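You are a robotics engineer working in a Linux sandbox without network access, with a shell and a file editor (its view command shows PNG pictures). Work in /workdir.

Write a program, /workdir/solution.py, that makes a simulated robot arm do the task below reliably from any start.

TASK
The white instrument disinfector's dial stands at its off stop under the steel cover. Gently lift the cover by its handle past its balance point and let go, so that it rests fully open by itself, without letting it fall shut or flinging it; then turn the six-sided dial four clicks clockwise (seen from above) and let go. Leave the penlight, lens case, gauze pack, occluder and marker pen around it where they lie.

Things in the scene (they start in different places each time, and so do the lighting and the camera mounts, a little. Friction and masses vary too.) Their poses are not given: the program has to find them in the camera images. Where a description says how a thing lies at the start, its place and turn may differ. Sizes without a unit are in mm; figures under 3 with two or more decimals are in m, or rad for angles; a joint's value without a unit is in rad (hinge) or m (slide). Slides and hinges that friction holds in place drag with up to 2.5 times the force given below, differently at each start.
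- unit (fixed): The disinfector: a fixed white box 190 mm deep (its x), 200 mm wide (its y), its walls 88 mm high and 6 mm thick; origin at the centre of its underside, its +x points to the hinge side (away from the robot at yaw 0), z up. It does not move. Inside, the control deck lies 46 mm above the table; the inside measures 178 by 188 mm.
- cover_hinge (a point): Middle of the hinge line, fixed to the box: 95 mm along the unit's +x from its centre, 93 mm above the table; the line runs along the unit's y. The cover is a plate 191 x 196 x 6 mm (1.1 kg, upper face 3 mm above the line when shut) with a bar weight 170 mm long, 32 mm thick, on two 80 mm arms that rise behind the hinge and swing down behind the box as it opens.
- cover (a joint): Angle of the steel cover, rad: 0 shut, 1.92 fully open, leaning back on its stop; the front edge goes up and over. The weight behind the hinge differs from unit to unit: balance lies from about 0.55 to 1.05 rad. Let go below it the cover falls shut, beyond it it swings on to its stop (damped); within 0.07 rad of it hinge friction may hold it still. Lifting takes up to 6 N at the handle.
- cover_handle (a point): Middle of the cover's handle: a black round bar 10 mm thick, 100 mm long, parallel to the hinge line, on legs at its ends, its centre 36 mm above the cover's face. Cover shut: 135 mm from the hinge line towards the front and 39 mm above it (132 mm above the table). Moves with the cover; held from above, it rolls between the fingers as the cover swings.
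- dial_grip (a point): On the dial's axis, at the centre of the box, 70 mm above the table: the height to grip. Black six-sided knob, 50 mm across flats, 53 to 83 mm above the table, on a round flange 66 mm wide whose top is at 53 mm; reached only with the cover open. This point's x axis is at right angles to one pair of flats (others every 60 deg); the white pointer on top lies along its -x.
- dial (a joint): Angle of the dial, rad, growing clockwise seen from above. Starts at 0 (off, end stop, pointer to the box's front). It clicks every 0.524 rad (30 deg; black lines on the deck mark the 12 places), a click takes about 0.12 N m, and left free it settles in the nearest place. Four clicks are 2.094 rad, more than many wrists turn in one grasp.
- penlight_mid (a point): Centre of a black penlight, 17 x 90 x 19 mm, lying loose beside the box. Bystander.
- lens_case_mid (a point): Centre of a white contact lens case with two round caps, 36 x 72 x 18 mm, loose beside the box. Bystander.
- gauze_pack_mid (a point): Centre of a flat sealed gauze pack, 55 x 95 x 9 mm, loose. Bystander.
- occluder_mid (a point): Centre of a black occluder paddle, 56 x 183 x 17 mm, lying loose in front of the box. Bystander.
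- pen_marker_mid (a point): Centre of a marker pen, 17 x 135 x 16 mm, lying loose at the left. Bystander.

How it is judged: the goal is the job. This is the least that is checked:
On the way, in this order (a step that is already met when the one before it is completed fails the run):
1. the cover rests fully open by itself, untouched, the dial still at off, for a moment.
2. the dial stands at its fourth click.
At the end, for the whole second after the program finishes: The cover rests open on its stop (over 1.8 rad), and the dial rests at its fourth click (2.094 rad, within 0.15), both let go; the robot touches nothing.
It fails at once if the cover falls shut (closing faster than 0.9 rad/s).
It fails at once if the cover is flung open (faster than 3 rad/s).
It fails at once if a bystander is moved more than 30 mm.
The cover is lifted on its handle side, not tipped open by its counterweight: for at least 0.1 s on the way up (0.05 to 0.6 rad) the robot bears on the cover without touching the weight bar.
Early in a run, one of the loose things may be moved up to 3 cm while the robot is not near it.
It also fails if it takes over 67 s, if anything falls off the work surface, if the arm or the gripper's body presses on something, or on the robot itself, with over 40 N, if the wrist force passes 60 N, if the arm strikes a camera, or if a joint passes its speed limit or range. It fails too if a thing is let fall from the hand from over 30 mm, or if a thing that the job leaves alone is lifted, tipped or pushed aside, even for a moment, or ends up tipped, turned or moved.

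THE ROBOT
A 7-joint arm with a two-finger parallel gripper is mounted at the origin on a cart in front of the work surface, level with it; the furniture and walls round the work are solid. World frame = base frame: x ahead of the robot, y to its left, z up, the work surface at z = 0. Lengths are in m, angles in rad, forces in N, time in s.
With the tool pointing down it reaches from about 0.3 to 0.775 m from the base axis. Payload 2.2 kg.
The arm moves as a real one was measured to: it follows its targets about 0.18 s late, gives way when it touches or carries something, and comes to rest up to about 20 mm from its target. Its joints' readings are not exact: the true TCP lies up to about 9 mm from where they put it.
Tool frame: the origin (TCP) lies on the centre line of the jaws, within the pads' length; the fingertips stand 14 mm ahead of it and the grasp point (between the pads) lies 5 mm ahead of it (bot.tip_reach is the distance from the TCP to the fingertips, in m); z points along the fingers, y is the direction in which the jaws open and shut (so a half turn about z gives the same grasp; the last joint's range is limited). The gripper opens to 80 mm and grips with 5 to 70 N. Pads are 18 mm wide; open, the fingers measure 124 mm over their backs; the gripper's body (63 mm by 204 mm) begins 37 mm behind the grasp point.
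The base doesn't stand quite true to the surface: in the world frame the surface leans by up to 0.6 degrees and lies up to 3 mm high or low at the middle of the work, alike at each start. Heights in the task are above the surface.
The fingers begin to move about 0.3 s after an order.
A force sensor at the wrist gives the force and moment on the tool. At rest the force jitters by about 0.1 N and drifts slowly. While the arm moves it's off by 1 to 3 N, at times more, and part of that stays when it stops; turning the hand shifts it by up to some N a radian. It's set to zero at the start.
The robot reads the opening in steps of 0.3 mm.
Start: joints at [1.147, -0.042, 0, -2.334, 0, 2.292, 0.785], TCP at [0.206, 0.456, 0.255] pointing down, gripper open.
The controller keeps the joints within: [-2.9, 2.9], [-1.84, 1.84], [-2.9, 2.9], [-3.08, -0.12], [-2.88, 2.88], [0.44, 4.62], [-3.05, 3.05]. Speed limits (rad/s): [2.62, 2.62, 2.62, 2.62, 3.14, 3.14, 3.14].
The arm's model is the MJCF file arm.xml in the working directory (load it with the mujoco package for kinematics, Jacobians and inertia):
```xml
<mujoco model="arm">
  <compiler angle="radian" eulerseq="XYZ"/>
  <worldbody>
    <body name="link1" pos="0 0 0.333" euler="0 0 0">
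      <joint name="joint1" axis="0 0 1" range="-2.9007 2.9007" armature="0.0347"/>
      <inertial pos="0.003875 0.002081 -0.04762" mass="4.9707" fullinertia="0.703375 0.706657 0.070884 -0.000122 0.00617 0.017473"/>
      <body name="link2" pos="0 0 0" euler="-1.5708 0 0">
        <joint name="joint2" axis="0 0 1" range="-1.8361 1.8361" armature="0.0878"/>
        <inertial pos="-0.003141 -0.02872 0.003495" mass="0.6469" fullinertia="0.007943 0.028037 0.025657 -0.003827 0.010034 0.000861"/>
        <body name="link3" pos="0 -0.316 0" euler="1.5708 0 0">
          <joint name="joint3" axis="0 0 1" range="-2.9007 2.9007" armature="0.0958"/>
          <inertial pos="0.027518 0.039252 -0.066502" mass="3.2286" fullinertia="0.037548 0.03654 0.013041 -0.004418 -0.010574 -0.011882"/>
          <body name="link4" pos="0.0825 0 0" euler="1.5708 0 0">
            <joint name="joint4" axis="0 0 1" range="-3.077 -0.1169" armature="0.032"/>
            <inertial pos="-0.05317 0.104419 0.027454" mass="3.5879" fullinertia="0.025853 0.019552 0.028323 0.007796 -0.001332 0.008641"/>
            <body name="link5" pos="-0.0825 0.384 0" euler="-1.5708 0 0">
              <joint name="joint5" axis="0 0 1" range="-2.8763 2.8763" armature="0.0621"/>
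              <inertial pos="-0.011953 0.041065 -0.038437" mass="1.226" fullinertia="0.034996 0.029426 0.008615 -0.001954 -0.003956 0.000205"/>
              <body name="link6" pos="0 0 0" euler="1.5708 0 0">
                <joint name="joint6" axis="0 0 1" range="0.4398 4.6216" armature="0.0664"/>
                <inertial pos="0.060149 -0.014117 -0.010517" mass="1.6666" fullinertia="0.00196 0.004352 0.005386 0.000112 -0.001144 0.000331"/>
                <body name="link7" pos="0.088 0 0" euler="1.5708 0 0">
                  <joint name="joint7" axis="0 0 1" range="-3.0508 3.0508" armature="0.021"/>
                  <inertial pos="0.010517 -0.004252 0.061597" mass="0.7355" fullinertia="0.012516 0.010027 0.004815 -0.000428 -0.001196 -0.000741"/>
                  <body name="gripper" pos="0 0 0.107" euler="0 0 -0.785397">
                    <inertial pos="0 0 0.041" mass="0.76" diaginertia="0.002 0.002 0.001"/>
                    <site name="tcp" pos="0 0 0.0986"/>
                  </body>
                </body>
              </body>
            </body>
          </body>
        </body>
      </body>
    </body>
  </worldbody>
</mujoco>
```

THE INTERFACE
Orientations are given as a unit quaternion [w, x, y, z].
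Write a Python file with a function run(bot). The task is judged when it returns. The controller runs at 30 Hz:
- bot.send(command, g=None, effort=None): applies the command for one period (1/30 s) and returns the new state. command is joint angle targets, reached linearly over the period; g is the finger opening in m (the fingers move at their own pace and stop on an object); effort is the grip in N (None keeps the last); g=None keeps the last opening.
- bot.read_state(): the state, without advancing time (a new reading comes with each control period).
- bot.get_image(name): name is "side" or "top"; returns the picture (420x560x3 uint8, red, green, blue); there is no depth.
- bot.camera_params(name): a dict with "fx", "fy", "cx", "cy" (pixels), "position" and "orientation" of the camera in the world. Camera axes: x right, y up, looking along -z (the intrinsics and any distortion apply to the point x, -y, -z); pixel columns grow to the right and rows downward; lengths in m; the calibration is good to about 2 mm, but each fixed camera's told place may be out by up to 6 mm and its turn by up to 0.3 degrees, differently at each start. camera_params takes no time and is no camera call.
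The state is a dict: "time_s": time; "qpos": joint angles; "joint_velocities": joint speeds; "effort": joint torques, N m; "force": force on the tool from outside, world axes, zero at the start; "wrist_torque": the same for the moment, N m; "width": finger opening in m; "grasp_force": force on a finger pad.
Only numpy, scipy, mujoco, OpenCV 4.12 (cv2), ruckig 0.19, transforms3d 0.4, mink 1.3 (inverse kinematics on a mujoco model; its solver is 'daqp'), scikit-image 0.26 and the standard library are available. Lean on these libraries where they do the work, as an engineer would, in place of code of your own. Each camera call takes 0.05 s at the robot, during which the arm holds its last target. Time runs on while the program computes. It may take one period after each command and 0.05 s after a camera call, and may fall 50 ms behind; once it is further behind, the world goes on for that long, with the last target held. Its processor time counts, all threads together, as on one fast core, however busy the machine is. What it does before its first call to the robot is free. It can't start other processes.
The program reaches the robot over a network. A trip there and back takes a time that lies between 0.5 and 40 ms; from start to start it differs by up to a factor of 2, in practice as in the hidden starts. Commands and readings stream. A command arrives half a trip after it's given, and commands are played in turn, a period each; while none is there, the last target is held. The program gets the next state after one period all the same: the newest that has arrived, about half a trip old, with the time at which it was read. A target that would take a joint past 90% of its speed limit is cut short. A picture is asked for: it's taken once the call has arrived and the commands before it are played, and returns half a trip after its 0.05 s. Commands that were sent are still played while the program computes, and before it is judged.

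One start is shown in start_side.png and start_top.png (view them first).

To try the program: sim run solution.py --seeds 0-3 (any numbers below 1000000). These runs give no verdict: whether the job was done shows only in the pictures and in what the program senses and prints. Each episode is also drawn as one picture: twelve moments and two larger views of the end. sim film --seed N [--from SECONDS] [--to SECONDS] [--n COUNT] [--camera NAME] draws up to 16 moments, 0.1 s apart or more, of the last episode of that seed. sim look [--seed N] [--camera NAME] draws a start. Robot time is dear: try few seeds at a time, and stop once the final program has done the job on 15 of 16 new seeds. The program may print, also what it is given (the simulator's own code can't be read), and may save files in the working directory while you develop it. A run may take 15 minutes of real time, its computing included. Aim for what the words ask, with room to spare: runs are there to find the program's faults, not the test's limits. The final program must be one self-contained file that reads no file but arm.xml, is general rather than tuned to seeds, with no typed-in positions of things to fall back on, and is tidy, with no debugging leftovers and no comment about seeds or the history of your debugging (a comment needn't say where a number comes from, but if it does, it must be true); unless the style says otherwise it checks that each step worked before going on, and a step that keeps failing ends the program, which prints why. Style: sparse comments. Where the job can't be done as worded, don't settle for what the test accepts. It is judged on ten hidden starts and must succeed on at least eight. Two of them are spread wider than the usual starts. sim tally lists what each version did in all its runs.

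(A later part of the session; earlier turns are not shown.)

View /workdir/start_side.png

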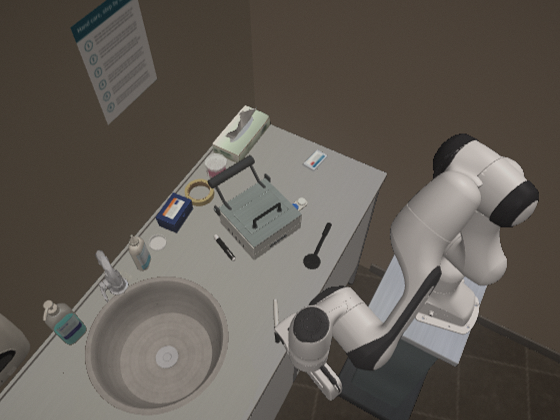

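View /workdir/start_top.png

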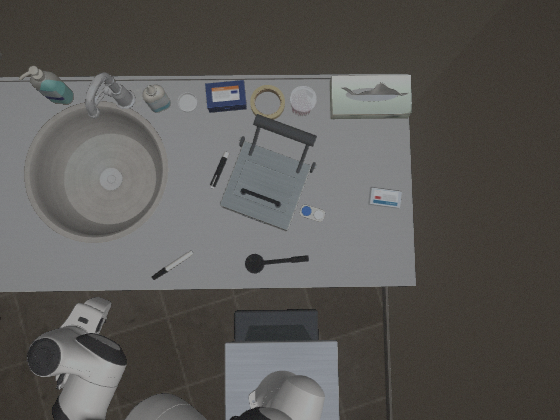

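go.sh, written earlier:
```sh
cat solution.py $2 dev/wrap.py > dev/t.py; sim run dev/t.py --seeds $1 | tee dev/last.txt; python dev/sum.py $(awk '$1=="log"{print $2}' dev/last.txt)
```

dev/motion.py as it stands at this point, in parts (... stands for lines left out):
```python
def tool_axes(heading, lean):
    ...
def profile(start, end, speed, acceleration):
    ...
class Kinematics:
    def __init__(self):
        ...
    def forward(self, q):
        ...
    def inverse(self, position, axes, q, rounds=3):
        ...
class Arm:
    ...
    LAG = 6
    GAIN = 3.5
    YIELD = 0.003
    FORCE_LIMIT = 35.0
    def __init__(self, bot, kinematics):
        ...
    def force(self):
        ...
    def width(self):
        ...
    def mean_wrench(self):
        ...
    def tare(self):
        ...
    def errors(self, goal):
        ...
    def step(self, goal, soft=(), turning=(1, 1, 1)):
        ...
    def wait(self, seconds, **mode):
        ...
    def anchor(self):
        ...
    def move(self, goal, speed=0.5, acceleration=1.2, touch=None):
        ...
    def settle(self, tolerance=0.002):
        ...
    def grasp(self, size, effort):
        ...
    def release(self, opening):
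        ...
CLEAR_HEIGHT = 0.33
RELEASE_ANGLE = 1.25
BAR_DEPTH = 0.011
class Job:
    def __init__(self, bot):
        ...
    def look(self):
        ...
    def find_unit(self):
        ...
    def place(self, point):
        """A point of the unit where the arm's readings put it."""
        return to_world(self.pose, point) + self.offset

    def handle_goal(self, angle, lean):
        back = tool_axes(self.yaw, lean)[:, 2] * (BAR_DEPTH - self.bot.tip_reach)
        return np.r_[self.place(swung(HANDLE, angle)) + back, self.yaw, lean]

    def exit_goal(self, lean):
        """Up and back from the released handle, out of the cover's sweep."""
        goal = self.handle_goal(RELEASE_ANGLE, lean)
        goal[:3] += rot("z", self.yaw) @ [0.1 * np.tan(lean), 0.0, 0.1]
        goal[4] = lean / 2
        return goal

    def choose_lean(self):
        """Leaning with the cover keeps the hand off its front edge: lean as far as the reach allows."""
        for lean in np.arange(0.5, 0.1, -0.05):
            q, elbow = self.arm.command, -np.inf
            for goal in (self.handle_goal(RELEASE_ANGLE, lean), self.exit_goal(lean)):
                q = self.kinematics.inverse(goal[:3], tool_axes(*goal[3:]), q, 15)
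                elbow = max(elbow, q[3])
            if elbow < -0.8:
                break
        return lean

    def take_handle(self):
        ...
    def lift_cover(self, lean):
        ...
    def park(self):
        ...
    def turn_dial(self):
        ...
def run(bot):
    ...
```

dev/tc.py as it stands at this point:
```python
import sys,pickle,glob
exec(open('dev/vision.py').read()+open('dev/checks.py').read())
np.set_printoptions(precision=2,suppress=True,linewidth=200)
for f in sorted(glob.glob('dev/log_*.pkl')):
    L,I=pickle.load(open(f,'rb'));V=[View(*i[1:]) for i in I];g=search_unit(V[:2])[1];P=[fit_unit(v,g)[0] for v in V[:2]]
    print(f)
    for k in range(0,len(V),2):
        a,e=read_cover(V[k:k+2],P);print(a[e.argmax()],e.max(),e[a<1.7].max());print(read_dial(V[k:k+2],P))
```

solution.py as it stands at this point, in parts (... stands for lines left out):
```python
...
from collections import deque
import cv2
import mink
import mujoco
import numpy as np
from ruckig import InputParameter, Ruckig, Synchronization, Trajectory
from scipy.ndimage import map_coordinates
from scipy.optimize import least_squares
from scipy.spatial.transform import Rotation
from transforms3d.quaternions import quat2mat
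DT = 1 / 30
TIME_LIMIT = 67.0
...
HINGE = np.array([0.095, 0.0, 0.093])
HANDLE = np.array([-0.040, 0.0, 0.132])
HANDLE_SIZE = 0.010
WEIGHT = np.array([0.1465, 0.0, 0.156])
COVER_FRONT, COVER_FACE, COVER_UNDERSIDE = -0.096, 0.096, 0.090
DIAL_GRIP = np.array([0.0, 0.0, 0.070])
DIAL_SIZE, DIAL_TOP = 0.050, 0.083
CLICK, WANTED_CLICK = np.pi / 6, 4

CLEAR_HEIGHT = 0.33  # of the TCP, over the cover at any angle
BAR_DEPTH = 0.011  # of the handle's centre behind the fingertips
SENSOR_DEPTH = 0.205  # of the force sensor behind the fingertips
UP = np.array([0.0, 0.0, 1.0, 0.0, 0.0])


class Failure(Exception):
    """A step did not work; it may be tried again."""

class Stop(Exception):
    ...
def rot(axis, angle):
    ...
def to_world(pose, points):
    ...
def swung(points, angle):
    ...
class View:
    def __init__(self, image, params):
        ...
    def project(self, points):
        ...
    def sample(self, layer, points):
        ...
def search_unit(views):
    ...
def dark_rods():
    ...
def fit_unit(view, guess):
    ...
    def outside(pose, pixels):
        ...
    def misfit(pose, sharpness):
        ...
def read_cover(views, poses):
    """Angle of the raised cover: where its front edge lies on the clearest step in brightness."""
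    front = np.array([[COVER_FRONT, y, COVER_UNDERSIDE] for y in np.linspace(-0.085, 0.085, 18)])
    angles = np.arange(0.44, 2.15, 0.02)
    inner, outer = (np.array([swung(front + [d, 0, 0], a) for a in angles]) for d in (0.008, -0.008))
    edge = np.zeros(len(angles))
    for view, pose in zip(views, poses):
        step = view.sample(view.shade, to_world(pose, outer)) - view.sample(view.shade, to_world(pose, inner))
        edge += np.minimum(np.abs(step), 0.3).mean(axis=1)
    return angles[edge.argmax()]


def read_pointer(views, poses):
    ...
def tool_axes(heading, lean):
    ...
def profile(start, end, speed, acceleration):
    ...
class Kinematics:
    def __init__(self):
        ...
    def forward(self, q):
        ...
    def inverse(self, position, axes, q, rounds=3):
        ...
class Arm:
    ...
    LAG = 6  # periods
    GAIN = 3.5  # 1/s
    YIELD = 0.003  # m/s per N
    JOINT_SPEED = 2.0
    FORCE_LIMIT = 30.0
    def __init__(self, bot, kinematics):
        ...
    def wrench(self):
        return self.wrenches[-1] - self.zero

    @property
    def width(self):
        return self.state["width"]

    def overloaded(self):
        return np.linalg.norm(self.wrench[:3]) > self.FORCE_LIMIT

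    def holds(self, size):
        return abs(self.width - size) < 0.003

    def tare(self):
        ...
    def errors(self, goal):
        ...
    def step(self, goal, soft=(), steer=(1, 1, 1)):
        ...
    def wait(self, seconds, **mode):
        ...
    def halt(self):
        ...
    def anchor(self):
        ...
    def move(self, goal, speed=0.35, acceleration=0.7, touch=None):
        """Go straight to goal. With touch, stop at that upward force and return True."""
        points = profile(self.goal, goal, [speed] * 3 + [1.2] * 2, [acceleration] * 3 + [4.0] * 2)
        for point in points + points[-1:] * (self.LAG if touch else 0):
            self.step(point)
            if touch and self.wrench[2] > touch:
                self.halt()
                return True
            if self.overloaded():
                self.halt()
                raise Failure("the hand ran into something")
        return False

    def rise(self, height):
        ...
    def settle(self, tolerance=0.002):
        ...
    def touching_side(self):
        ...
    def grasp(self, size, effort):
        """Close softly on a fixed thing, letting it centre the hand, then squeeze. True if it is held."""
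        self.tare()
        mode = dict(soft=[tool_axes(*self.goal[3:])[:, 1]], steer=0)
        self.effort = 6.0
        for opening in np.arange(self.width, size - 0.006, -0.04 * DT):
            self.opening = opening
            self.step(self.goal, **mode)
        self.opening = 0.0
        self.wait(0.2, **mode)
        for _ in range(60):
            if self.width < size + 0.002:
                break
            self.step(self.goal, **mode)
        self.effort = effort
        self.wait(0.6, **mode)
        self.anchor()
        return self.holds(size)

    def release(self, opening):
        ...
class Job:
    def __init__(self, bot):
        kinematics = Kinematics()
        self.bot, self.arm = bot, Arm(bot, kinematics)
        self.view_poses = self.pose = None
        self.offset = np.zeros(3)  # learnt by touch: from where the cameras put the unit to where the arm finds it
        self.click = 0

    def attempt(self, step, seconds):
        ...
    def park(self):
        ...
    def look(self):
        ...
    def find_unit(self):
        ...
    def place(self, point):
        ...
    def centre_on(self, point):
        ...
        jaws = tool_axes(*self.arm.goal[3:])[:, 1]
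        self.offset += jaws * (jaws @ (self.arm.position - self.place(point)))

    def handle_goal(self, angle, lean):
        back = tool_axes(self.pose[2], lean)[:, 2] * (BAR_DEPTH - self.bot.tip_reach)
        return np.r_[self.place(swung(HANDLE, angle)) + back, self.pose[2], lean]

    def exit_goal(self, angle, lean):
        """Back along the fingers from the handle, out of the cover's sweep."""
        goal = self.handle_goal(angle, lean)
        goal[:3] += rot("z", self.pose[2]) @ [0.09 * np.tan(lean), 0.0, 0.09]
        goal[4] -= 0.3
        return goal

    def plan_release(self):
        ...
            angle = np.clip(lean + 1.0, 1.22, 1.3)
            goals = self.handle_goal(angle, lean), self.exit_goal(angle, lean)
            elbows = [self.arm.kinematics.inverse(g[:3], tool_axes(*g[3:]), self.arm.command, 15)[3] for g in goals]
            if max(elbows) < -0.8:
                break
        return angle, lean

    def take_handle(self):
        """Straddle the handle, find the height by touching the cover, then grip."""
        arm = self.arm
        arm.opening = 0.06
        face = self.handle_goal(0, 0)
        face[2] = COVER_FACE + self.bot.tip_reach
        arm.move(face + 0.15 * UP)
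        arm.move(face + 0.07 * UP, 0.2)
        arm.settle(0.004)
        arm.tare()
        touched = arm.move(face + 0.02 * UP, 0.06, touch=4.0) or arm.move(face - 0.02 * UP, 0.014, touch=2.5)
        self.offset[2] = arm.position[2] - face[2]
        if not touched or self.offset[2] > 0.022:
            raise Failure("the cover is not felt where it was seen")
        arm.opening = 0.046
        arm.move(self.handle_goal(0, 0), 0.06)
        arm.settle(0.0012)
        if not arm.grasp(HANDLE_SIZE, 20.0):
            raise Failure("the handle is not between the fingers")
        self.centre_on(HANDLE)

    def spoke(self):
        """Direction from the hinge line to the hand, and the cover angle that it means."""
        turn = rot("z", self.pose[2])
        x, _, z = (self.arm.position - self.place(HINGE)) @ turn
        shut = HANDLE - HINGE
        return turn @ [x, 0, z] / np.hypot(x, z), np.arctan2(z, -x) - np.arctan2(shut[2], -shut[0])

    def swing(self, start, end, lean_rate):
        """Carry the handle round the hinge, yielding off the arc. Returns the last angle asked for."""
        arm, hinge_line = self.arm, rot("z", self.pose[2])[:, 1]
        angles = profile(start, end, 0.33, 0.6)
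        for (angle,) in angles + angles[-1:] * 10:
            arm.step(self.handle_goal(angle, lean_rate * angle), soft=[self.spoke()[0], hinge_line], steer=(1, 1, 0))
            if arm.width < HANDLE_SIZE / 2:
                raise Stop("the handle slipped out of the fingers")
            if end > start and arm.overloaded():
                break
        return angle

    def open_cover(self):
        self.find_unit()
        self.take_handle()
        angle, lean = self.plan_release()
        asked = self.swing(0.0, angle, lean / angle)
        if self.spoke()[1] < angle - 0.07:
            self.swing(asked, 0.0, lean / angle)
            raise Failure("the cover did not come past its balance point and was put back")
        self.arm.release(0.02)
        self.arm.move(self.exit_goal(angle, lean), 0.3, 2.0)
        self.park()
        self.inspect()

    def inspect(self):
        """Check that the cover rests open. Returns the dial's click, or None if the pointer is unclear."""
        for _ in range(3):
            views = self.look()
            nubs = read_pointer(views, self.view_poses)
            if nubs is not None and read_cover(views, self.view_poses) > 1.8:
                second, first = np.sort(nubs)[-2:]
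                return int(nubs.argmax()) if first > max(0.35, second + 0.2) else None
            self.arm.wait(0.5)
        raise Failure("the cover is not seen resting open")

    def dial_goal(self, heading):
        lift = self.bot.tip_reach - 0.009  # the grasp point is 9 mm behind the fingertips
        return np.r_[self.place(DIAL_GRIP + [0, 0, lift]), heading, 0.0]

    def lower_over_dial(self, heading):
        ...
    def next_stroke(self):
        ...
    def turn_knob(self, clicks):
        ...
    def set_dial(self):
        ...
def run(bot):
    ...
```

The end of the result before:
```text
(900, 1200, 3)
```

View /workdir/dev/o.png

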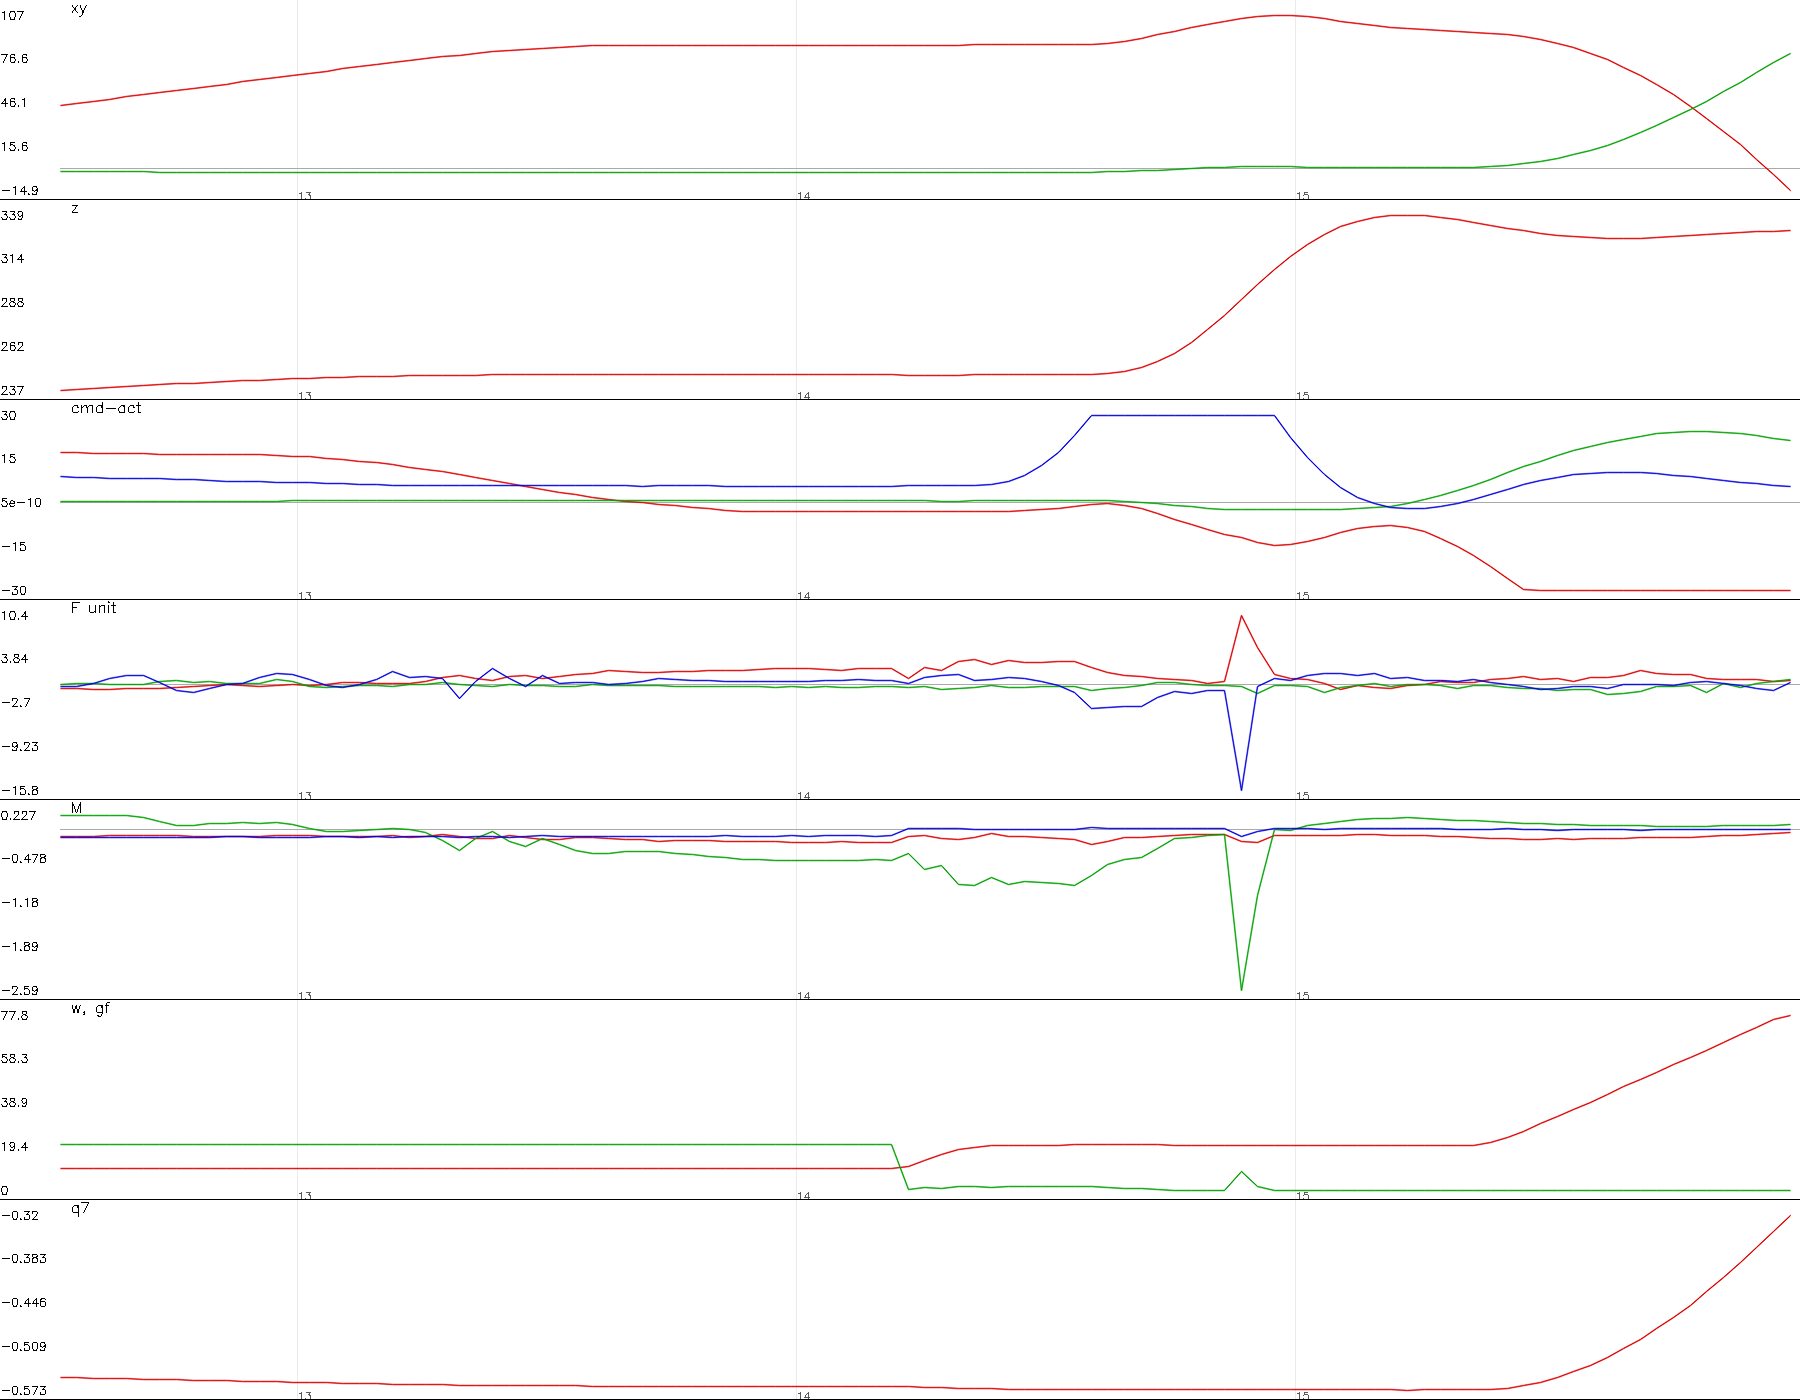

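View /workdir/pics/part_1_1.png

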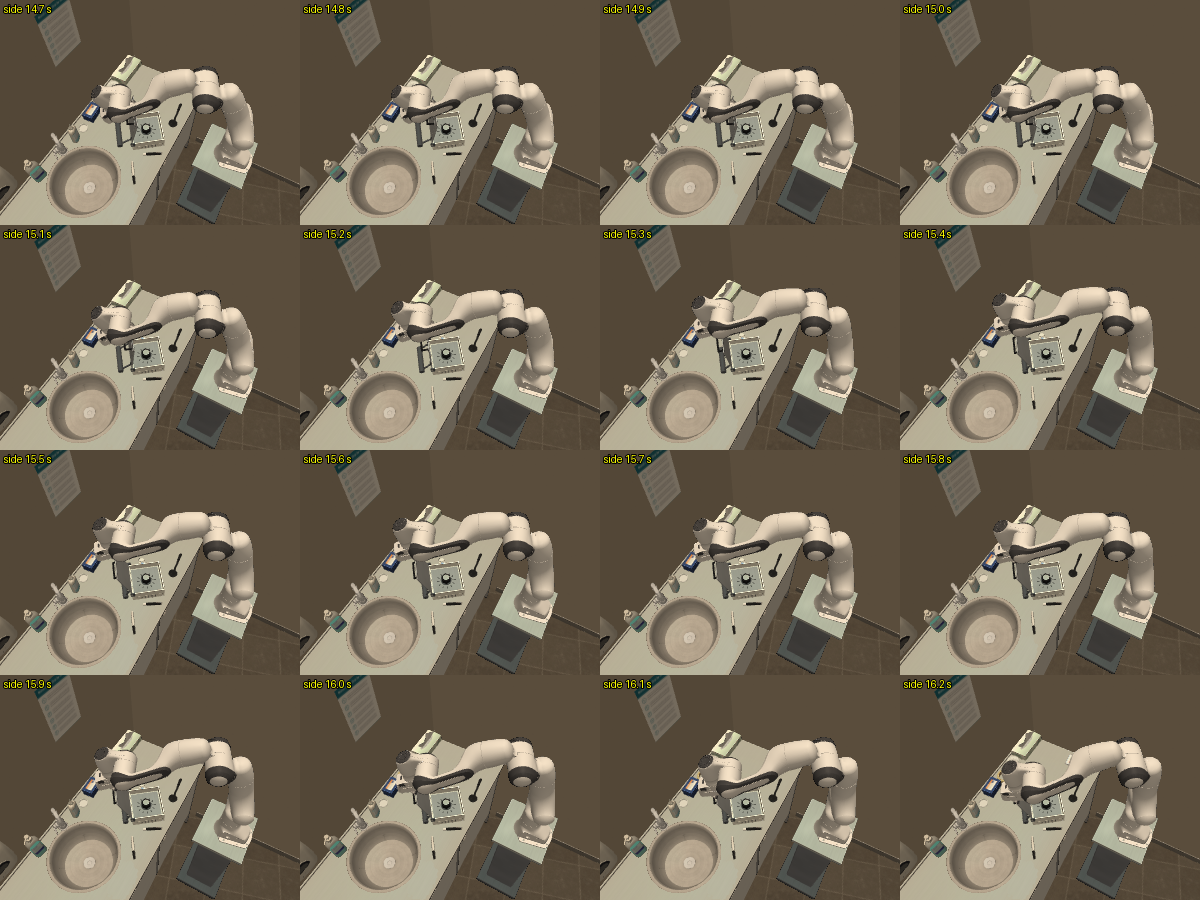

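```bash
cd /workdir; cat > dev/exit2d.py <<'E'
import sys;sys.path[:0]=['.']
import solution as S,numpy as np
def sim(th0,lean,back,dl,w,v,a,tq,I=.03,b=.28,rise=.09,depth=.008):
    r=.1405;h=lambda t:np.array([-r*np.cos(t+.281),r*np.sin(t+.281)])
    up=np.array([np.sin(lean),np.cos(lean)]);p0=h(th0)-depth*up
    pts=S.profile([0,0,0.],[back,rise,-dl],[v,v,1.2],[a,a,4.]);x=np.zeros(3);xd=np.zeros(3);th=th0;om=0;gap=1;dt=.002;pk=0;thb=1.3-np.arcsin(tq/.9)
    for t in np.arange(-.3,1,dt):
        c=pts[min(int(t*30),len(pts)-1)] if t>=0 else np.zeros(3)
        xd+=dt*(110*(c-x)-18*xd);x=x+dt*xd
        l=lean+x[2];u=np.array([np.sin(l),np.cos(l)]);j=np.array([np.cos(l),-np.sin(l)]);p=p0+x[:2]
        om+=dt*(.9*np.sin(th-thb)-b*om)/I;n=th+om*dt;d=h(n)-p
        if d@u>-.005 and d@j<w/2+.005:
            rr=.005 if d@u>0 else np.sqrt(.005**2-(d@u)**2);ex=d@j+rr-w/2
            if ex>0:n-=ex/r;om=(n-th)/dt
        th=n;pk=max(pk,om)
        if th>1.92:break
        if t>0:
            e=np.array([[-s*np.cos(th)+.003*np.sin(th),s*np.sin(th)+.003*np.cos(th)] for s in np.linspace(.13,.191,14)])-p
            F=np.array([[-(w/2+.008+s*.3),s] for s in np.linspace(0,.046,14)]+[[-y,.046] for y in np.linspace(.03,.1,14)])
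            E=np.c_[e@j,e@u];gap=min(gap,np.linalg.norm(E[:,None]-F[None],axis=2).min())
    return gap*1e3,pk
for lean,th in((.15,1.25),(.2,1.25),(.25,1.28),(.3,1.33),(.45,1.33)):
    print('lean',lean)
    for w,v,a in((.02,.3,2),(.015,.3,2),(.015,.45,4)):
        print('  ',w,v,a,'|'.join(f'b{back:.3f} dl{dl}: '+'%4.1f %.1f'%sim(th,lean,back,dl,w,v,a,.55) for back,dl in((.09*np.tan(lean),.3),(.045,.3),(.045,.45),(.06,.3),(.06,.45),(.08,.45))))
E
python dev/exit2d.py
```

```text
lean 0.15
   0.02 0.3 2 b0.014 dl0.3:  0.1 2.7|b0.045 dl0.3:  0.2 2.7|b0.045 dl0.45:  0.2 2.7|b0.060 dl0.3:  0.2 2.7|b0.060 dl0.45:  0.1 2.7|b0.080 dl0.45:  0.3 2.7
   0.015 0.3 2 b0.014 dl0.3:  0.2 2.7|b0.045 dl0.3:  0.2 2.7|b0.045 dl0.45:  0.2 2.7|b0.060 dl0.3:  0.7 2.7|b0.060 dl0.45:  0.2 2.7|b0.080 dl0.45:  0.3 2.7
   0.015 0.45 4 b0.014 dl0.3:  0.2 2.7|b0.045 dl0.3:  0.2 2.7|b0.045 dl0.45:  0.2 2.7|b0.060 dl0.3:  0.7 2.7|b0.060 dl0.45:  0.2 2.7|b0.080 dl0.45:  0.3 2.7
lean 0.2
   0.02 0.3 2 b0.018 dl0.3:  0.2 2.7|b0.045 dl0.3:  0.1 2.7|b0.045 dl0.45:  0.3 2.7|b0.060 dl0.3:  0.3 2.7|b0.060 dl0.45:  0.2 2.7|b0.080 dl0.45:  0.4 2.7
   0.015 0.3 2 b0.018 dl0.3:  0.5 2.7|b0.045 dl0.3:  0.1 2.7|b0.045 dl0.45:  0.1 2.7|b0.060 dl0.3:  0.1 2.7|b0.060 dl0.45:  0.4 2.7|b0.080 dl0.45:  0.3 2.7
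   0.015 0.45 4 b0.018 dl0.3:  0.5 2.7|b0.045 dl0.3:  0.1 2.7|b0.045 dl0.45:  0.1 2.7|b0.060 dl0.3:  0.1 2.7|b0.060 dl0.45:  0.4 2.7|b0.080 dl0.45:  0.3 2.7
lean 0.25
   0.02 0.3 2 b0.023 dl0.3:  0.2 2.7|b0.045 dl0.3:  0.3 2.7|b0.045 dl0.45:  0.2 2.7|b0.060 dl0.3:  0.4 2.7|b0.060 dl0.45:  0.3 2.7|b0.080 dl0.45:  0.2 2.7
   0.015 0.3 2 b0.023 dl0.3:  0.5 2.7|b0.045 dl0.3:  0.1 2.7|b0.045 dl0.45:  0.1 2.7|b0.060 dl0.3:  0.4 2.7|b0.060 dl0.45:  0.3 2.7|b0.080 dl0.45:  0.2 2.7
   0.015 0.45 4 b0.023 dl0.3:  0.5 2.7|b0.045 dl0.3:  0.1 2.7|b0.045 dl0.45:  0.1 2.7|b0.060 dl0.3:  0.4 2.7|b0.060 dl0.45:  0.3 2.7|b0.080 dl0.45:  0.2 2.7
lean 0.3
   0.02 0.3 2 b0.028 dl0.3:  0.3 2.7|b0.045 dl0.3:  0.3 2.7|b0.045 dl0.45:  0.2 2.7|b0.060 dl0.3:  0.5 2.7|b0.060 dl0.45:  0.3 2.7|b0.080 dl0.45:  0.2 2.6
   0.015 0.3 2 b0.028 dl0.3:  0.4 2.7|b0.045 dl0.3:  0.2 2.7|b0.045 dl0.45:  0.3 2.7|b0.060 dl0.3:  0.3 2.7|b0.060 dl0.45:  0.1 2.7|b0.080 dl0.45:  0.1 2.7
   0.015 0.45 4 b0.028 dl0.3:  0.4 2.7|b0.045 dl0.3:  0.2 2.7|b0.045 dl0.45:  0.3 2.7|b0.060 dl0.3:  0.3 2.7|b0.060 dl0.45:  0.1 2.7|b0.080 dl0.45:  0.1 2.7
lean 0.45
   0.02 0.3 2 b0.043 dl0.3:  0.4 2.7|b0.045 dl0.3:  0.2 2.7|b0.045 dl0.45:  0.2 2.7|b0.060 dl0.3:  0.3 2.7|b0.060 dl0.45:  0.2 2.7|b0.080 dl0.45:  0.5 2.7
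   0.015 0.3 2 b0.043 dl0.3:  0.4 2.7|b0.045 dl0.3:  0.5 2.7|b0.045 dl0.45:  0.2 2.7|b0.060 dl0.3:  0.7 2.7|b0.060 dl0.45:  0.0 2.7|b0.080 dl0.45:  0.5 2.7
   0.015 0.45 4 b0.043 dl0.3:  0.4 2.7|b0.045 dl0.3:  0.5 2.7|b0.045 dl0.45:  0.2 2.7|b0.060 dl0.3:  0.7 2.7|b0.060 dl0.45:  0.0 2.7|b0.080 dl0.45:  0.5 2.7
```

```bash
cd /workdir; sim film --seed 1 --from 14.9 --to 15.2 --n 4 --camera side | tee /tmp/a;  sim film --seed 1 --from 15.3 --to 15.6 --n 4 --camera side | tee /tmp/b
python - <<'E'
import cv2,numpy as np,pickle,solution as S
ims=[cv2.imread(open(f).read().split()[1]) for f in('/tmp/a','/tmp/b')];print([i.shape for i in ims])
L,I=pickle.load(open('dev/log_899aa4.pkl','rb'));V=[S.View(*i[1:]) for i in I[:2]];p=S.fit_unit(V[1],S.search_unit(V)[1])[0]
fr=[]
for im in ims:
    H,W=im.shape[:2];n=2 if H/W>.5 else 4;w=W//n;h=w*3//4
    fr+=[im[r:r+h,c:c+w] for r in range(0,H,h) for c in range(0,W,w)]
o=[]
for f in fr:
    g=cv2.resize(cv2.resize(f,(560*6,420*6),interpolation=cv2.INTER_CUBIC)[195*6:285*6,195*6:275*6],None,fx=1,fy=1).copy()
    for a in np.arange(1.32,1.93,.1):
        uv=V[1].project(S.to_world(p,S.swung([-.096,.098,.093],a)))[0];cv2.circle(g,tuple(((uv+.5-195)*6).astype(int).tolist()),2,(0,0,255),-1)
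    o.append(g)
cv2.imwrite('dev/o.png',np.vstack([np.hstack(o[:4]),np.hstack(o[4:8])]))
E
```

View /workdir/dev/o.png

```text
picture: /workdir/pics/part_2_1.png
picture: /workdir/pics/part_3_1.png
[(900, 1200, 3), (900, 1200, 3)]
```

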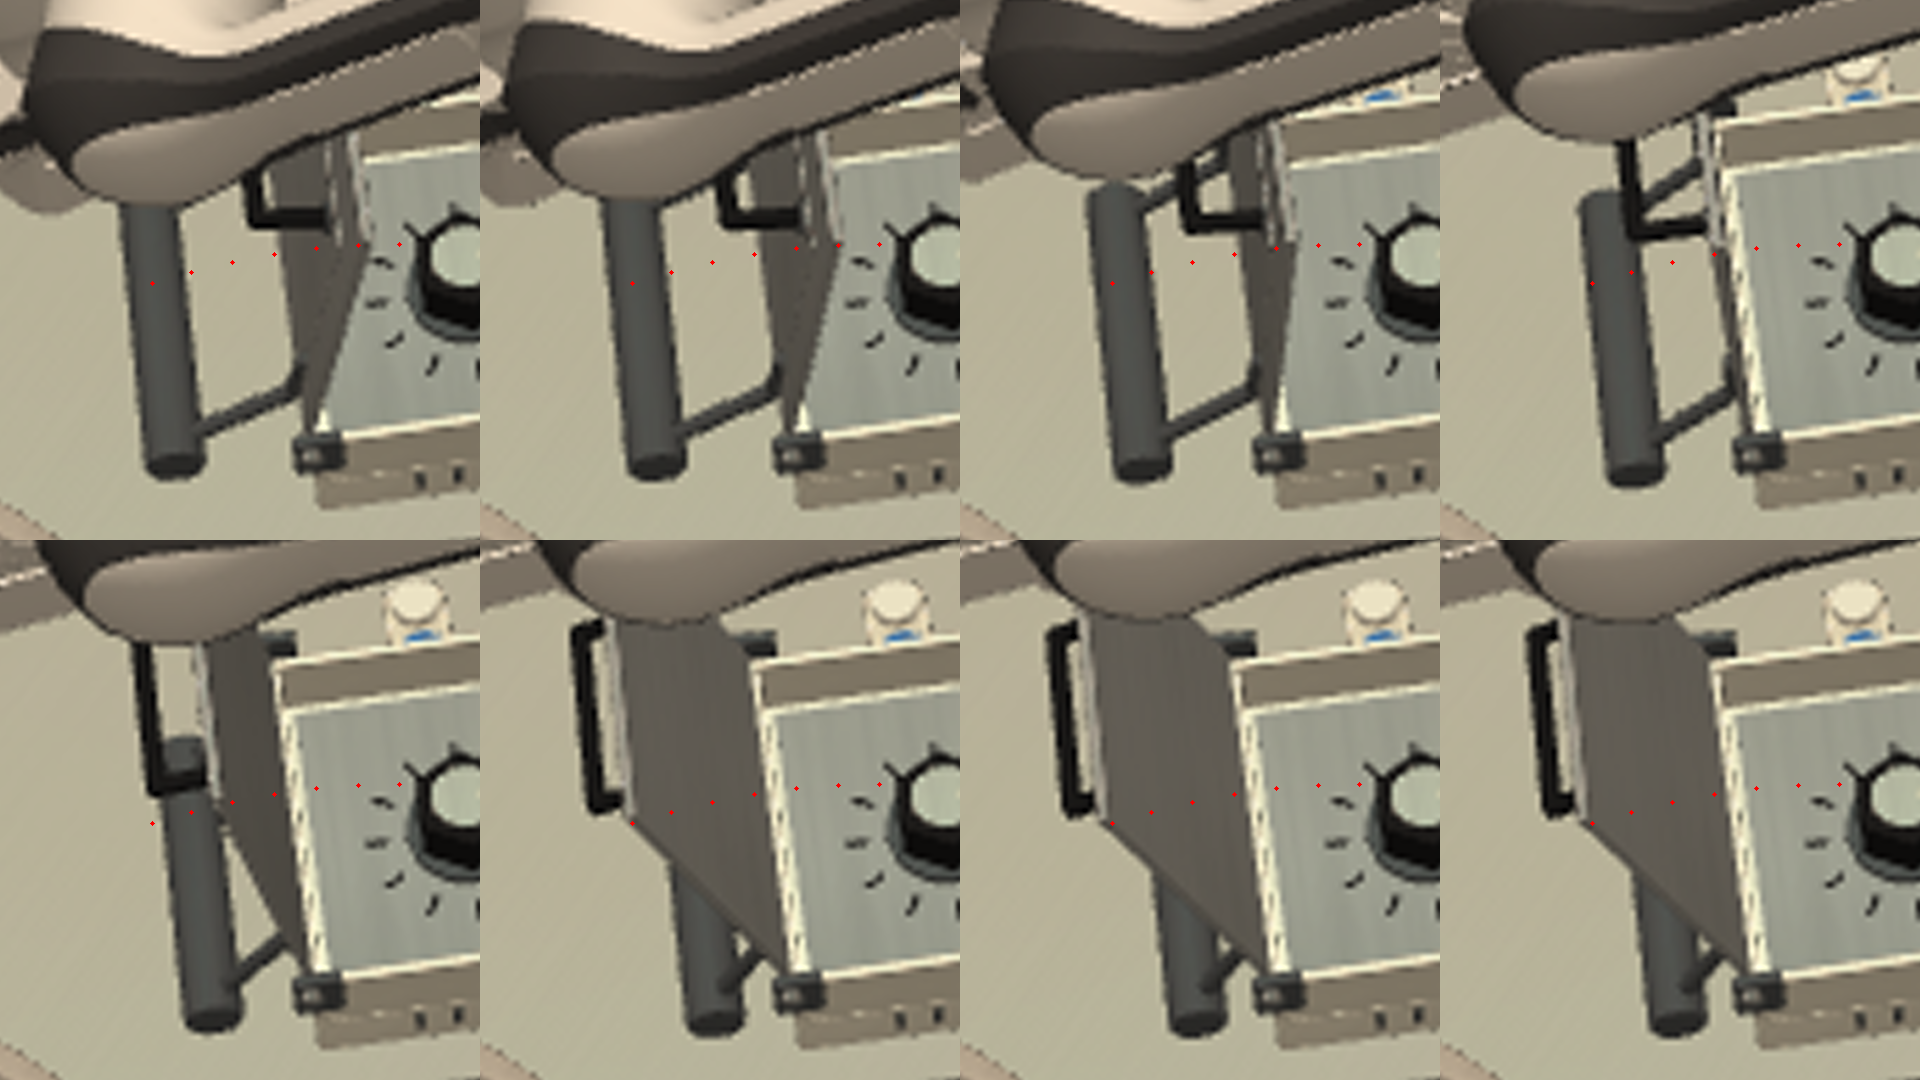

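```bash
cd /workdir; python - <<'E'
src=open('dev/exit2d.py').read().split('for lean,th in')[0].replace('b=.28','b=.43').replace('F=np.array','F=np.array')
exec(src)
print('seen: hit',sim(1.25,.15,.014,.3,.02,.3,2,.45),' no hit',sim(1.36,.45,.043,.3,.02,.3,2,.55),sim(1.35,.3,.028,.3,.02,.3,2,.3))
for lean in(.15,.25,.35,.45):
    print('lean',lean)
    for w,v,a in((.02,.3,2),(.015,.3,2),(.015,.45,4)):
        print('  ',w,v,a,' | '.join(f'b{back:.3f} dl{dl}: '+'%4.1f'%sim(1.27,lean,back,dl,w,v,a,.55)[0] for back,dl in((.09*np.tan(lean),.3),(.03,.3),(.045,.3),(.045,.45),(.06,.3),(.06,.45),(.08,.45))))
E
```

```text
seen: hit (np.float64(0.2604287564310442), np.float64(1.7852510326187339))  no hit (np.float64(0.7591695913847192), np.float64(1.8978210785222756)) (np.float64(2.1189728898040783), np.float64(1.5800546762027914))
lean 0.15
   0.02 0.3 2 b0.014 dl0.3:  0.2 | b0.030 dl0.3:  0.1 | b0.045 dl0.3:  0.6 | b0.045 dl0.45:  0.1 | b0.060 dl0.3:  0.3 | b0.060 dl0.45:  0.2 | b0.080 dl0.45:  0.1
   0.015 0.3 2 b0.014 dl0.3:  0.2 | b0.030 dl0.3:  0.4 | b0.045 dl0.3:  0.6 | b0.045 dl0.45:  0.3 | b0.060 dl0.3:  2.0 | b0.060 dl0.45:  0.3 | b0.080 dl0.45:  0.3
   0.015 0.45 4 b0.014 dl0.3:  0.2 | b0.030 dl0.3:  0.4 | b0.045 dl0.3:  0.6 | b0.045 dl0.45:  0.3 | b0.060 dl0.3:  2.0 | b0.060 dl0.45:  0.3 | b0.080 dl0.45:  0.3
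lean 0.25
   0.02 0.3 2 b0.023 dl0.3:  0.4 | b0.030 dl0.3:  0.4 | b0.045 dl0.3:  0.3 | b0.045 dl0.45:  0.3 | b0.060 dl0.3:  0.2 | b0.060 dl0.45:  0.1 | b0.080 dl0.45:  0.1
   0.015 0.3 2 b0.023 dl0.3:  0.1 | b0.030 dl0.3:  0.3 | b0.045 dl0.3:  0.5 | b0.045 dl0.45:  0.1 | b0.060 dl0.3:  4.6 | b0.060 dl0.45:  0.3 | b0.080 dl0.45:  2.0
   0.015 0.45 4 b0.023 dl0.3:  0.1 | b0.030 dl0.3:  0.3 | b0.045 dl0.3:  0.5 | b0.045 dl0.45:  0.1 | b0.060 dl0.3:  4.6 | b0.060 dl0.45:  0.3 | b0.080 dl0.45:  2.0
lean 0.35
   0.02 0.3 2 b0.033 dl0.3:  0.4 | b0.030 dl0.3:  0.3 | b0.045 dl0.3:  0.5 | b0.045 dl0.45:  0.2 | b0.060 dl0.3:  3.1 | b0.060 dl0.45:  0.2 | b0.080 dl0.45:  0.1
   0.015 0.3 2 b0.033 dl0.3:  0.5 | b0.030 dl0.3:  0.3 | b0.045 dl0.3:  3.2 | b0.045 dl0.45:  0.3 | b0.060 dl0.3:  7.3 | b0.060 dl0.45:  0.8 | b0.080 dl0.45:  4.4
   0.015 0.45 4 b0.033 dl0.3:  0.5 | b0.030 dl0.3:  0.3 | b0.045 dl0.3:  3.2 | b0.045 dl0.45:  0.3 | b0.060 dl0.3:  7.3 | b0.060 dl0.45:  0.8 | b0.080 dl0.45:  4.4
lean 0.45
   0.02 0.3 2 b0.043 dl0.3:  2.7 | b0.030 dl0.3:  0.3 | b0.045 dl0.3:  3.0 | b0.045 dl0.45:  0.4 | b0.060 dl0.3:  6.6 | b0.060 dl0.45:  0.5 | b0.080 dl0.45:  3.0
   0.015 0.3 2 b0.043 dl0.3:  5.8 | b0.030 dl0.3:  2.7 | b0.045 dl0.3:  6.2 | b0.045 dl0.45:  0.5 | b0.060 dl0.3: 10.2 | b0.060 dl0.45:  1.5 | b0.080 dl0.45:  7.0
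   0.015 0.45 4 b0.043 dl0.3:  5.8 | b0.030 dl0.3:  2.7 | b0.045 dl0.3:  6.2 | b0.045 dl0.45:  0.5 | b0.060 dl0.3: 10.2 | b0.060 dl0.45:  1.5 | b0.080 dl0.45:  7.0
```

```bash
cd /workdir; python - <<'E'
src=open('dev/exit2d.py').read().split('for lean,th in')[0].replace('b=.28','b=.43').replace('[v,v,1.2],[a,a,4.]','[v,v,max(1.2,4*v)],[a,a,max(4,4*a)]')
exec(src)
for lean in(.15,.25,.45):
    print('lean',lean)
    for w,v,a in((.015,.35,2),(.015,.4,3),(.015,.45,4)):
        print('  ',w,v,a,' | '.join(f'b{back:.3f} dl{dl}: '+'%4.1f %.1f'%sim(1.27,lean,back,dl,w,v,a,.55) for back,dl in((.03,.3),(.045,.3),(.055,.3),(.045,.15),(.055,.15))))
K=S.Kinematics();q0=np.array([0,.5,0,-1.5,0,2,-.8])
for x,y,yaw in[(.58,0,0),(.6,.1,0),(.62,.12,0),(.64,.1,.1),(.66,0,0)]:
    r=[]
    for lean in(.45,.35,.25,.15):
        p=S.to_world([x,y,yaw],S.swung(S.HANDLE,1.23));q=K.inverse(p,S.tool_axes(yaw,lean),q0,25)
        q2=K.inverse(p+S.rot('z',yaw)@[.05,0,.09],S.tool_axes(yaw,lean-.3),q,25)
        r.append(f'{q[3]:.2f}/{q2[3]:.2f} dq{np.abs(q2-q).max():.2f}')
    print(x,y,yaw,*r,sep='   ')
E
```

```text
lean 0.15
   0.015 0.35 2 b0.030 dl0.3:  0.5 1.9 | b0.045 dl0.3:  2.8 1.9 | b0.055 dl0.3:  2.8 1.9 | b0.045 dl0.15:  2.8 1.9 | b0.055 dl0.15:  2.8 1.9
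   0.015 0.4 3 b0.030 dl0.3:  2.8 1.9 | b0.045 dl0.3:  2.8 1.9 | b0.055 dl0.3:  2.8 1.9 | b0.045 dl0.15:  2.8 1.9 | b0.055 dl0.15:  2.8 1.9
   0.015 0.45 4 b0.030 dl0.3:  2.8 1.9 | b0.045 dl0.3:  2.8 1.9 | b0.055 dl0.3:  2.8 1.9 | b0.045 dl0.15:  2.8 1.9 | b0.055 dl0.15:  2.8 1.9
lean 0.25
   0.015 0.35 2 b0.030 dl0.3:  3.3 1.9 | b0.045 dl0.3:  7.2 1.9 | b0.055 dl0.3:  7.3 1.9 | b0.045 dl0.15:  7.3 1.9 | b0.055 dl0.15:  7.3 1.9
   0.015 0.4 3 b0.030 dl0.3:  7.1 1.9 | b0.045 dl0.3:  7.3 1.9 | b0.055 dl0.3:  7.3 1.9 | b0.045 dl0.15:  7.3 1.9 | b0.055 dl0.15:  7.3 1.9
   0.015 0.45 4 b0.030 dl0.3:  7.3 1.9 | b0.045 dl0.3:  7.3 1.9 | b0.055 dl0.3:  7.3 1.9 | b0.045 dl0.15:  7.3 1.9 | b0.055 dl0.15:  7.3 1.9
lean 0.45
   0.015 0.35 2 b0.030 dl0.3:  9.3 1.9 | b0.045 dl0.3: 13.2 1.9 | b0.055 dl0.3: 16.1 1.9 | b0.045 dl0.15: 14.7 1.9 | b0.055 dl0.15: 16.4 1.9
   0.015 0.4 3 b0.030 dl0.3: 13.3 1.9 | b0.045 dl0.3: 16.4 1.9 | b0.055 dl0.3: 16.4 1.9 | b0.045 dl0.15: 16.4 1.9 | b0.055 dl0.15: 16.4 1.9
   0.015 0.45 4 b0.030 dl0.3: 15.6 1.9 | b0.045 dl0.3: 16.4 1.9 | b0.055 dl0.3: 16.4 1.9 | b0.045 dl0.15: 16.4 1.9 | b0.055 dl0.15: 16.4 1.9
0.58   0   0   -1.06/-1.02 dq0.16   -1.25/-1.22 dq0.17   -1.40/-1.37 dq0.18   -1.53/-1.51 dq0.19
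0.6   0.1   0   -0.72/-0.62 dq0.14   -1.02/-0.99 dq0.17   -1.22/-1.19 dq0.18   -1.37/-1.35 dq0.19
0.62   0.12   0   -0.58/-0.58 dq0.19   -0.71/-0.64 dq0.16   -1.02/-0.99 dq0.18   -1.21/-1.19 dq0.19
0.64   0.1   0.1   -0.58/-0.58 dq0.19   -0.58/-0.58 dq0.20   -0.79/-0.75 dq0.18   -1.06/-1.04 dq0.19
0.66   0   0   -0.58/-0.58 dq0.20   -0.58/-0.58 dq0.20   -0.58/-0.58 dq0.20   -0.93/-0.90 dq0.19
```

```bash
cd /workdir; python - <<'E'
s=open('solution.py').read()
def r(a,b):
    global s
    assert s.count(a)==1,a
    s=s.replace(a,b)
r('CLEAR_HEIGHT = 0.33','RELEASE_ANGLE = 1.23  # past the highest balance point and its band of friction\nCLEAR_HEIGHT = 0.33')
r('''        return np.linalg.norm(self.wrench[:3]) > self.FORCE_LIMIT
''','''        return np.linalg.norm(self.last_forces(), axis=1).min() > self.FORCE_LIMIT
''')
r('''    def overloaded(self):''','''    def last_forces(self):
        return (np.array(self.wrenches)[-2:] - self.zero)[:, :3]

    def overloaded(self):''')
r('if touch and self.wrench[2] > touch:','if touch and self.last_forces()[:, 2].min() > touch:')
r('[speed] * 3 + [1.2] * 2, [acceleration] * 3 + [4.0] * 2)','[speed] * 3 + [1.2] * 2, [acceleration] * 3 + [5 * acceleration] * 2)')
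r('self.effort = 6.0','self.effort = 5.0')
a=s.index('    def exit_goal');b=s.index('    def take_handle')
s=s[:a]+'''    def exit_goal(self, lean):
        """Up and back from the released handle, ahead of the swinging cover."""
        return self.handle_goal(RELEASE_ANGLE, lean) + np.r_[rot("z", self.pose[2]) @ [0.05, 0.0, 0.09], 0.0, -0.3]

    def choose_lean(self):
        """Leaning with the cover keeps the hand off its front edge, so it leans as far as the reach allows."""
        for lean in np.linspace(0.45, 0.15, 7):
            goals = self.handle_goal(RELEASE_ANGLE, lean), self.exit_goal(lean)
            elbows = [self.arm.kinematics.inverse(g[:3], tool_axes(*g[3:]), self.arm.command, 15)[3] for g in goals]
            if max(elbows) < -0.85:
                break
        return lean

'''+s[b:]
r('def swing(self, start, end, lean_rate):','def swing(self, start, end, lean):')
r('''            arm.step(self.handle_goal(angle, lean_rate * angle), soft=[self.spoke()[0], hinge_line], steer=(1, 1, 0))
''','''            goal = self.handle_goal(angle, lean * angle / RELEASE_ANGLE)
            arm.step(goal, soft=[self.spoke()[0], hinge_line], steer=(1, 1, 0))
''')
a=s.index('    def open_cover');b=s.index('    def inspect')
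s=s[:a]+'''    def open_cover(self):
        if not self.cover_released:
            self.find_unit()
            self.take_handle()
            lean = self.choose_lean()
            asked = self.swing(0.0, RELEASE_ANGLE, lean)
            if self.spoke()[1] < RELEASE_ANGLE - 0.05:
                self.swing(asked, 0.0, lean)
                raise Failure("the cover did not come past its balance point and was put back")
            self.arm.release(0.015)
            self.cover_released = True
            self.arm.move(self.exit_goal(lean), 0.35, 2.5)
            self.park()
        self.click = self.inspect() or 0

'''+s[b:]
r('''        self.click = 0

''','''        self.cover_released = False
        self.click = None

''')
r('arm.move(face - 0.02 * UP, 0.014, touch=2.5)','arm.move(face - 0.02 * UP, 0.014, touch=3.0)')
r('''        lift = self.bot.tip_reach - 0.009  # the grasp point is 9 mm behind the fingertips
        return np.r_[self.place(DIAL_GRIP + [0, 0, lift]), heading, 0.0]''','''        return np.r_[self.place(DIAL_GRIP), heading, 0.0] + (self.bot.tip_reach - PAD_DEPTH) * UP''')
r('SENSOR_DEPTH = 0.205','PAD_DEPTH = 0.009  # of the grasp point behind the fingertips\nSENSOR_DEPTH = 0.205')
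open('solution.py','w').write(s)
E
cat > dev/f1.py <<'E'

Job.choose_lean=lambda s:0.15
_l=Job.lower_over_dial
def lower_over_dial(s,h):
    if not hasattr(s,'hit'): s.hit=1; s.offset+=rot('z',s.pose[2])@[0,0.026,0]
    return _l(s,h)
Job.lower_over_dial=lower_over_dial
E
cat > dev/f2.py <<'E'

_s=Job.swing
def swing(s,a,b,l):
    if not hasattr(s,'hit'): s.hit=1; b=.45
    return _s(s,a,b,l)
Job.swing=swing
E
sh dev/go.sh 13 dev/f1.py; sh dev/go.sh 9 dev/f2.py
```

```text
seed 13: ran (42.78 s, 0.17 s of it while the program computed)
  peaks (forces smoothed over 0.04 s; joint_speed as a share of its limit): {'wrist_N': 15.46, 'joint_speed': 0.44}
  printed:
    a fingertip touched the knob's top; shifting over
    Done: the cover is seen resting open and the dial at its fourth click.
    log 873ea6
seed 13 drawn, picture: /workdir/pics/film_12_13.png
1 run
873ea6 pose [ 0.62  0.12 -0.07] sc 1.57 m 0.89 0.76 | cov 1.90 clk 0 [0.14 1.1 ] | cov 1.90 clk 4 [0.16 0.94]
    release t 14.4 ang 1.26 creep 4.3 lean 0.15 q4 -1.23 Flift 7.7 finger after 1.6 runs 1 last 0.33s Fexit 4.5 Fmax 12.5@22.4
seed 9: ran (60.13 s, 0.28 s of it while the program computed)
  peaks (forces smoothed over 0.04 s; joint_speed as a share of its limit): {'wrist_N': 15.71, 'joint_speed': 0.48}
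  printed:
    open_cover failed: the cover did not come past its balance point and was put back
    Done: the cover is seen resting open and the dial at its fourth click.
    log de00c2
seed 9 drawn, picture: /workdir/pics/film_13_9.png
1 run
de00c2 pose [0.62 0.07 0.06] sc 1.84 m 0.94 0.81 | cov 1.60 none | cov 1.94 clk 0 [0.11 1.2 ] | cov 1.94 clk 4 [0.12 1.18]
    release t 32.5 ang 1.28 creep 2.0 lean 0.29 q4 -0.94 Flift 7.8 finger after 1.7 runs 1 last 0.37s Fexit 5.3 Fmax 12.0@8.6
```

```bash
cd /workdir; sed -i 's/self.click = self.inspect() or 0$/self.click = self.inspect() or 0  # the dial starts at off/' solution.py
sh dev/go.sh 14,15,28
cat > dev/m.py <<'E'
import glob,pickle
src=open('solution.py').read().replace('return angles[edge.argmax()]','return round(angles[edge.argmax()],2),edge.max().round(2),edge[angles<1.8].max().round(2)');exec(src)
for f in sorted(glob.glob('dev/log_*.pkl')):
    L,I=pickle.load(open(f,'rb'));V=[View(*i[1:]) for i in I];g=search_unit(V[:2])[1];P=[fit_unit(v,g)[0] for v in V[:2]]
    print(f,*read_cover(V[-2:],P),'search on open box',search_unit(V[-2:])[0].round(2))
E
python dev/m.py
```

```text
seed 14: ran (42.09 s, 0.11 s of it while the program computed)
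  peaks (forces smoothed over 0.04 s; joint_speed as a share of its limit): {'wrist_N': 10.38, 'joint_speed': 0.52}
  printed:
    Done: the cover is seen resting open and the dial at its fourth click.
    log 55f27a
seed 15: ran (40.05 s, 0.17 s of it while the program computed)
  peaks (forces smoothed over 0.04 s; joint_speed as a share of its limit): {'wrist_N': 13.28, 'joint_speed': 0.41}
  printed:
    Done: the cover is seen resting open and the dial at its fourth click.
    log 685b1d
seed 28: ran (39.8 s, 0.12 s of it while the program computed)
  peaks (forces smoothed over 0.04 s; joint_speed as a share of its limit): {'wrist_N': 12.29, 'joint_speed': 0.57}
  printed:
    Done: the cover is seen resting open and the dial at its fourth click.
    log a4b8ea
seed 14 drawn, picture: /workdir/pics/film_16_14.png
seed 15 drawn, picture: /workdir/pics/film_16_15.png
seed 28 drawn, picture: /workdir/pics/film_16_28.png
3 run
55f27a pose [ 0.6  -0.03  0.49] sc 2.13 m 0.96 0.78 | cov 1.94 clk 0 [0.17 1.28] | cov 1.94 clk 4 [0.15 1.25]
    release t 14.9 ang 1.28 creep 0.8 lean 0.45 q4 -1.00 Flift 7.5 finger after 1.8 runs 1 last 0.37s Fexit 5.1 Fmax 12.5@6.2
685b1d pose [ 0.53  0.11 -0.62] sc 2.14 m 0.98 0.95 | cov 1.94 clk 0 [0.19 1.02] | cov 1.94 clk 4 [0.19 1.22]
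    release t 14.2 ang 1.27 creep 0.8 lean 0.45 q4 -1.51 Flift 7.5 finger after 2.3 runs 1 last 0.37s Fexit 6.3 Fmax 16.4@5.7
a4b8ea pose [0.54 0.18 0.22] sc 2.17 m 0.98 0.91 | cov 1.90 clk 0 [0.07 0.91] | cov 1.90 clk 4 [0.09 0.87]
    release t 14.3 ang 1.28 creep 1.7 lean 0.44 q4 -1.01 Flift 8.5 finger after 1.0 runs 1 last 0.27s Fexit 3.2 Fmax 13.3@8.2
dev/log_55f27a.pkl 1.94 0.57 0.24 search on open box 1.1
dev/log_685b1d.pkl 1.94 0.55 0.33 search on open box 0.92
dev/log_812e50.pkl 1.98 0.54 0.27 search on open box 1.34
dev/log_873ea6.pkl 1.9 0.52 0.27 search on open box 1.13
dev/log_899aa4.pkl 1.94 0.6 0.33 search on open box 0.96
dev/log_8ecd3a.pkl 1.94 0.57 0.22 search on open box 0.9
dev/log_9c3236.pkl 1.9 0.48 0.32 search on open box 1.08
dev/log_a4b8ea.pkl 1.9 0.58 0.25 search on open box 1.01
dev/log_de00c2.pkl 1.94 0.57 0.29 search on open box 1.0
dev/log_ebc0cc.pkl 1.94 0.59 0.24 search on open box 0.81
```

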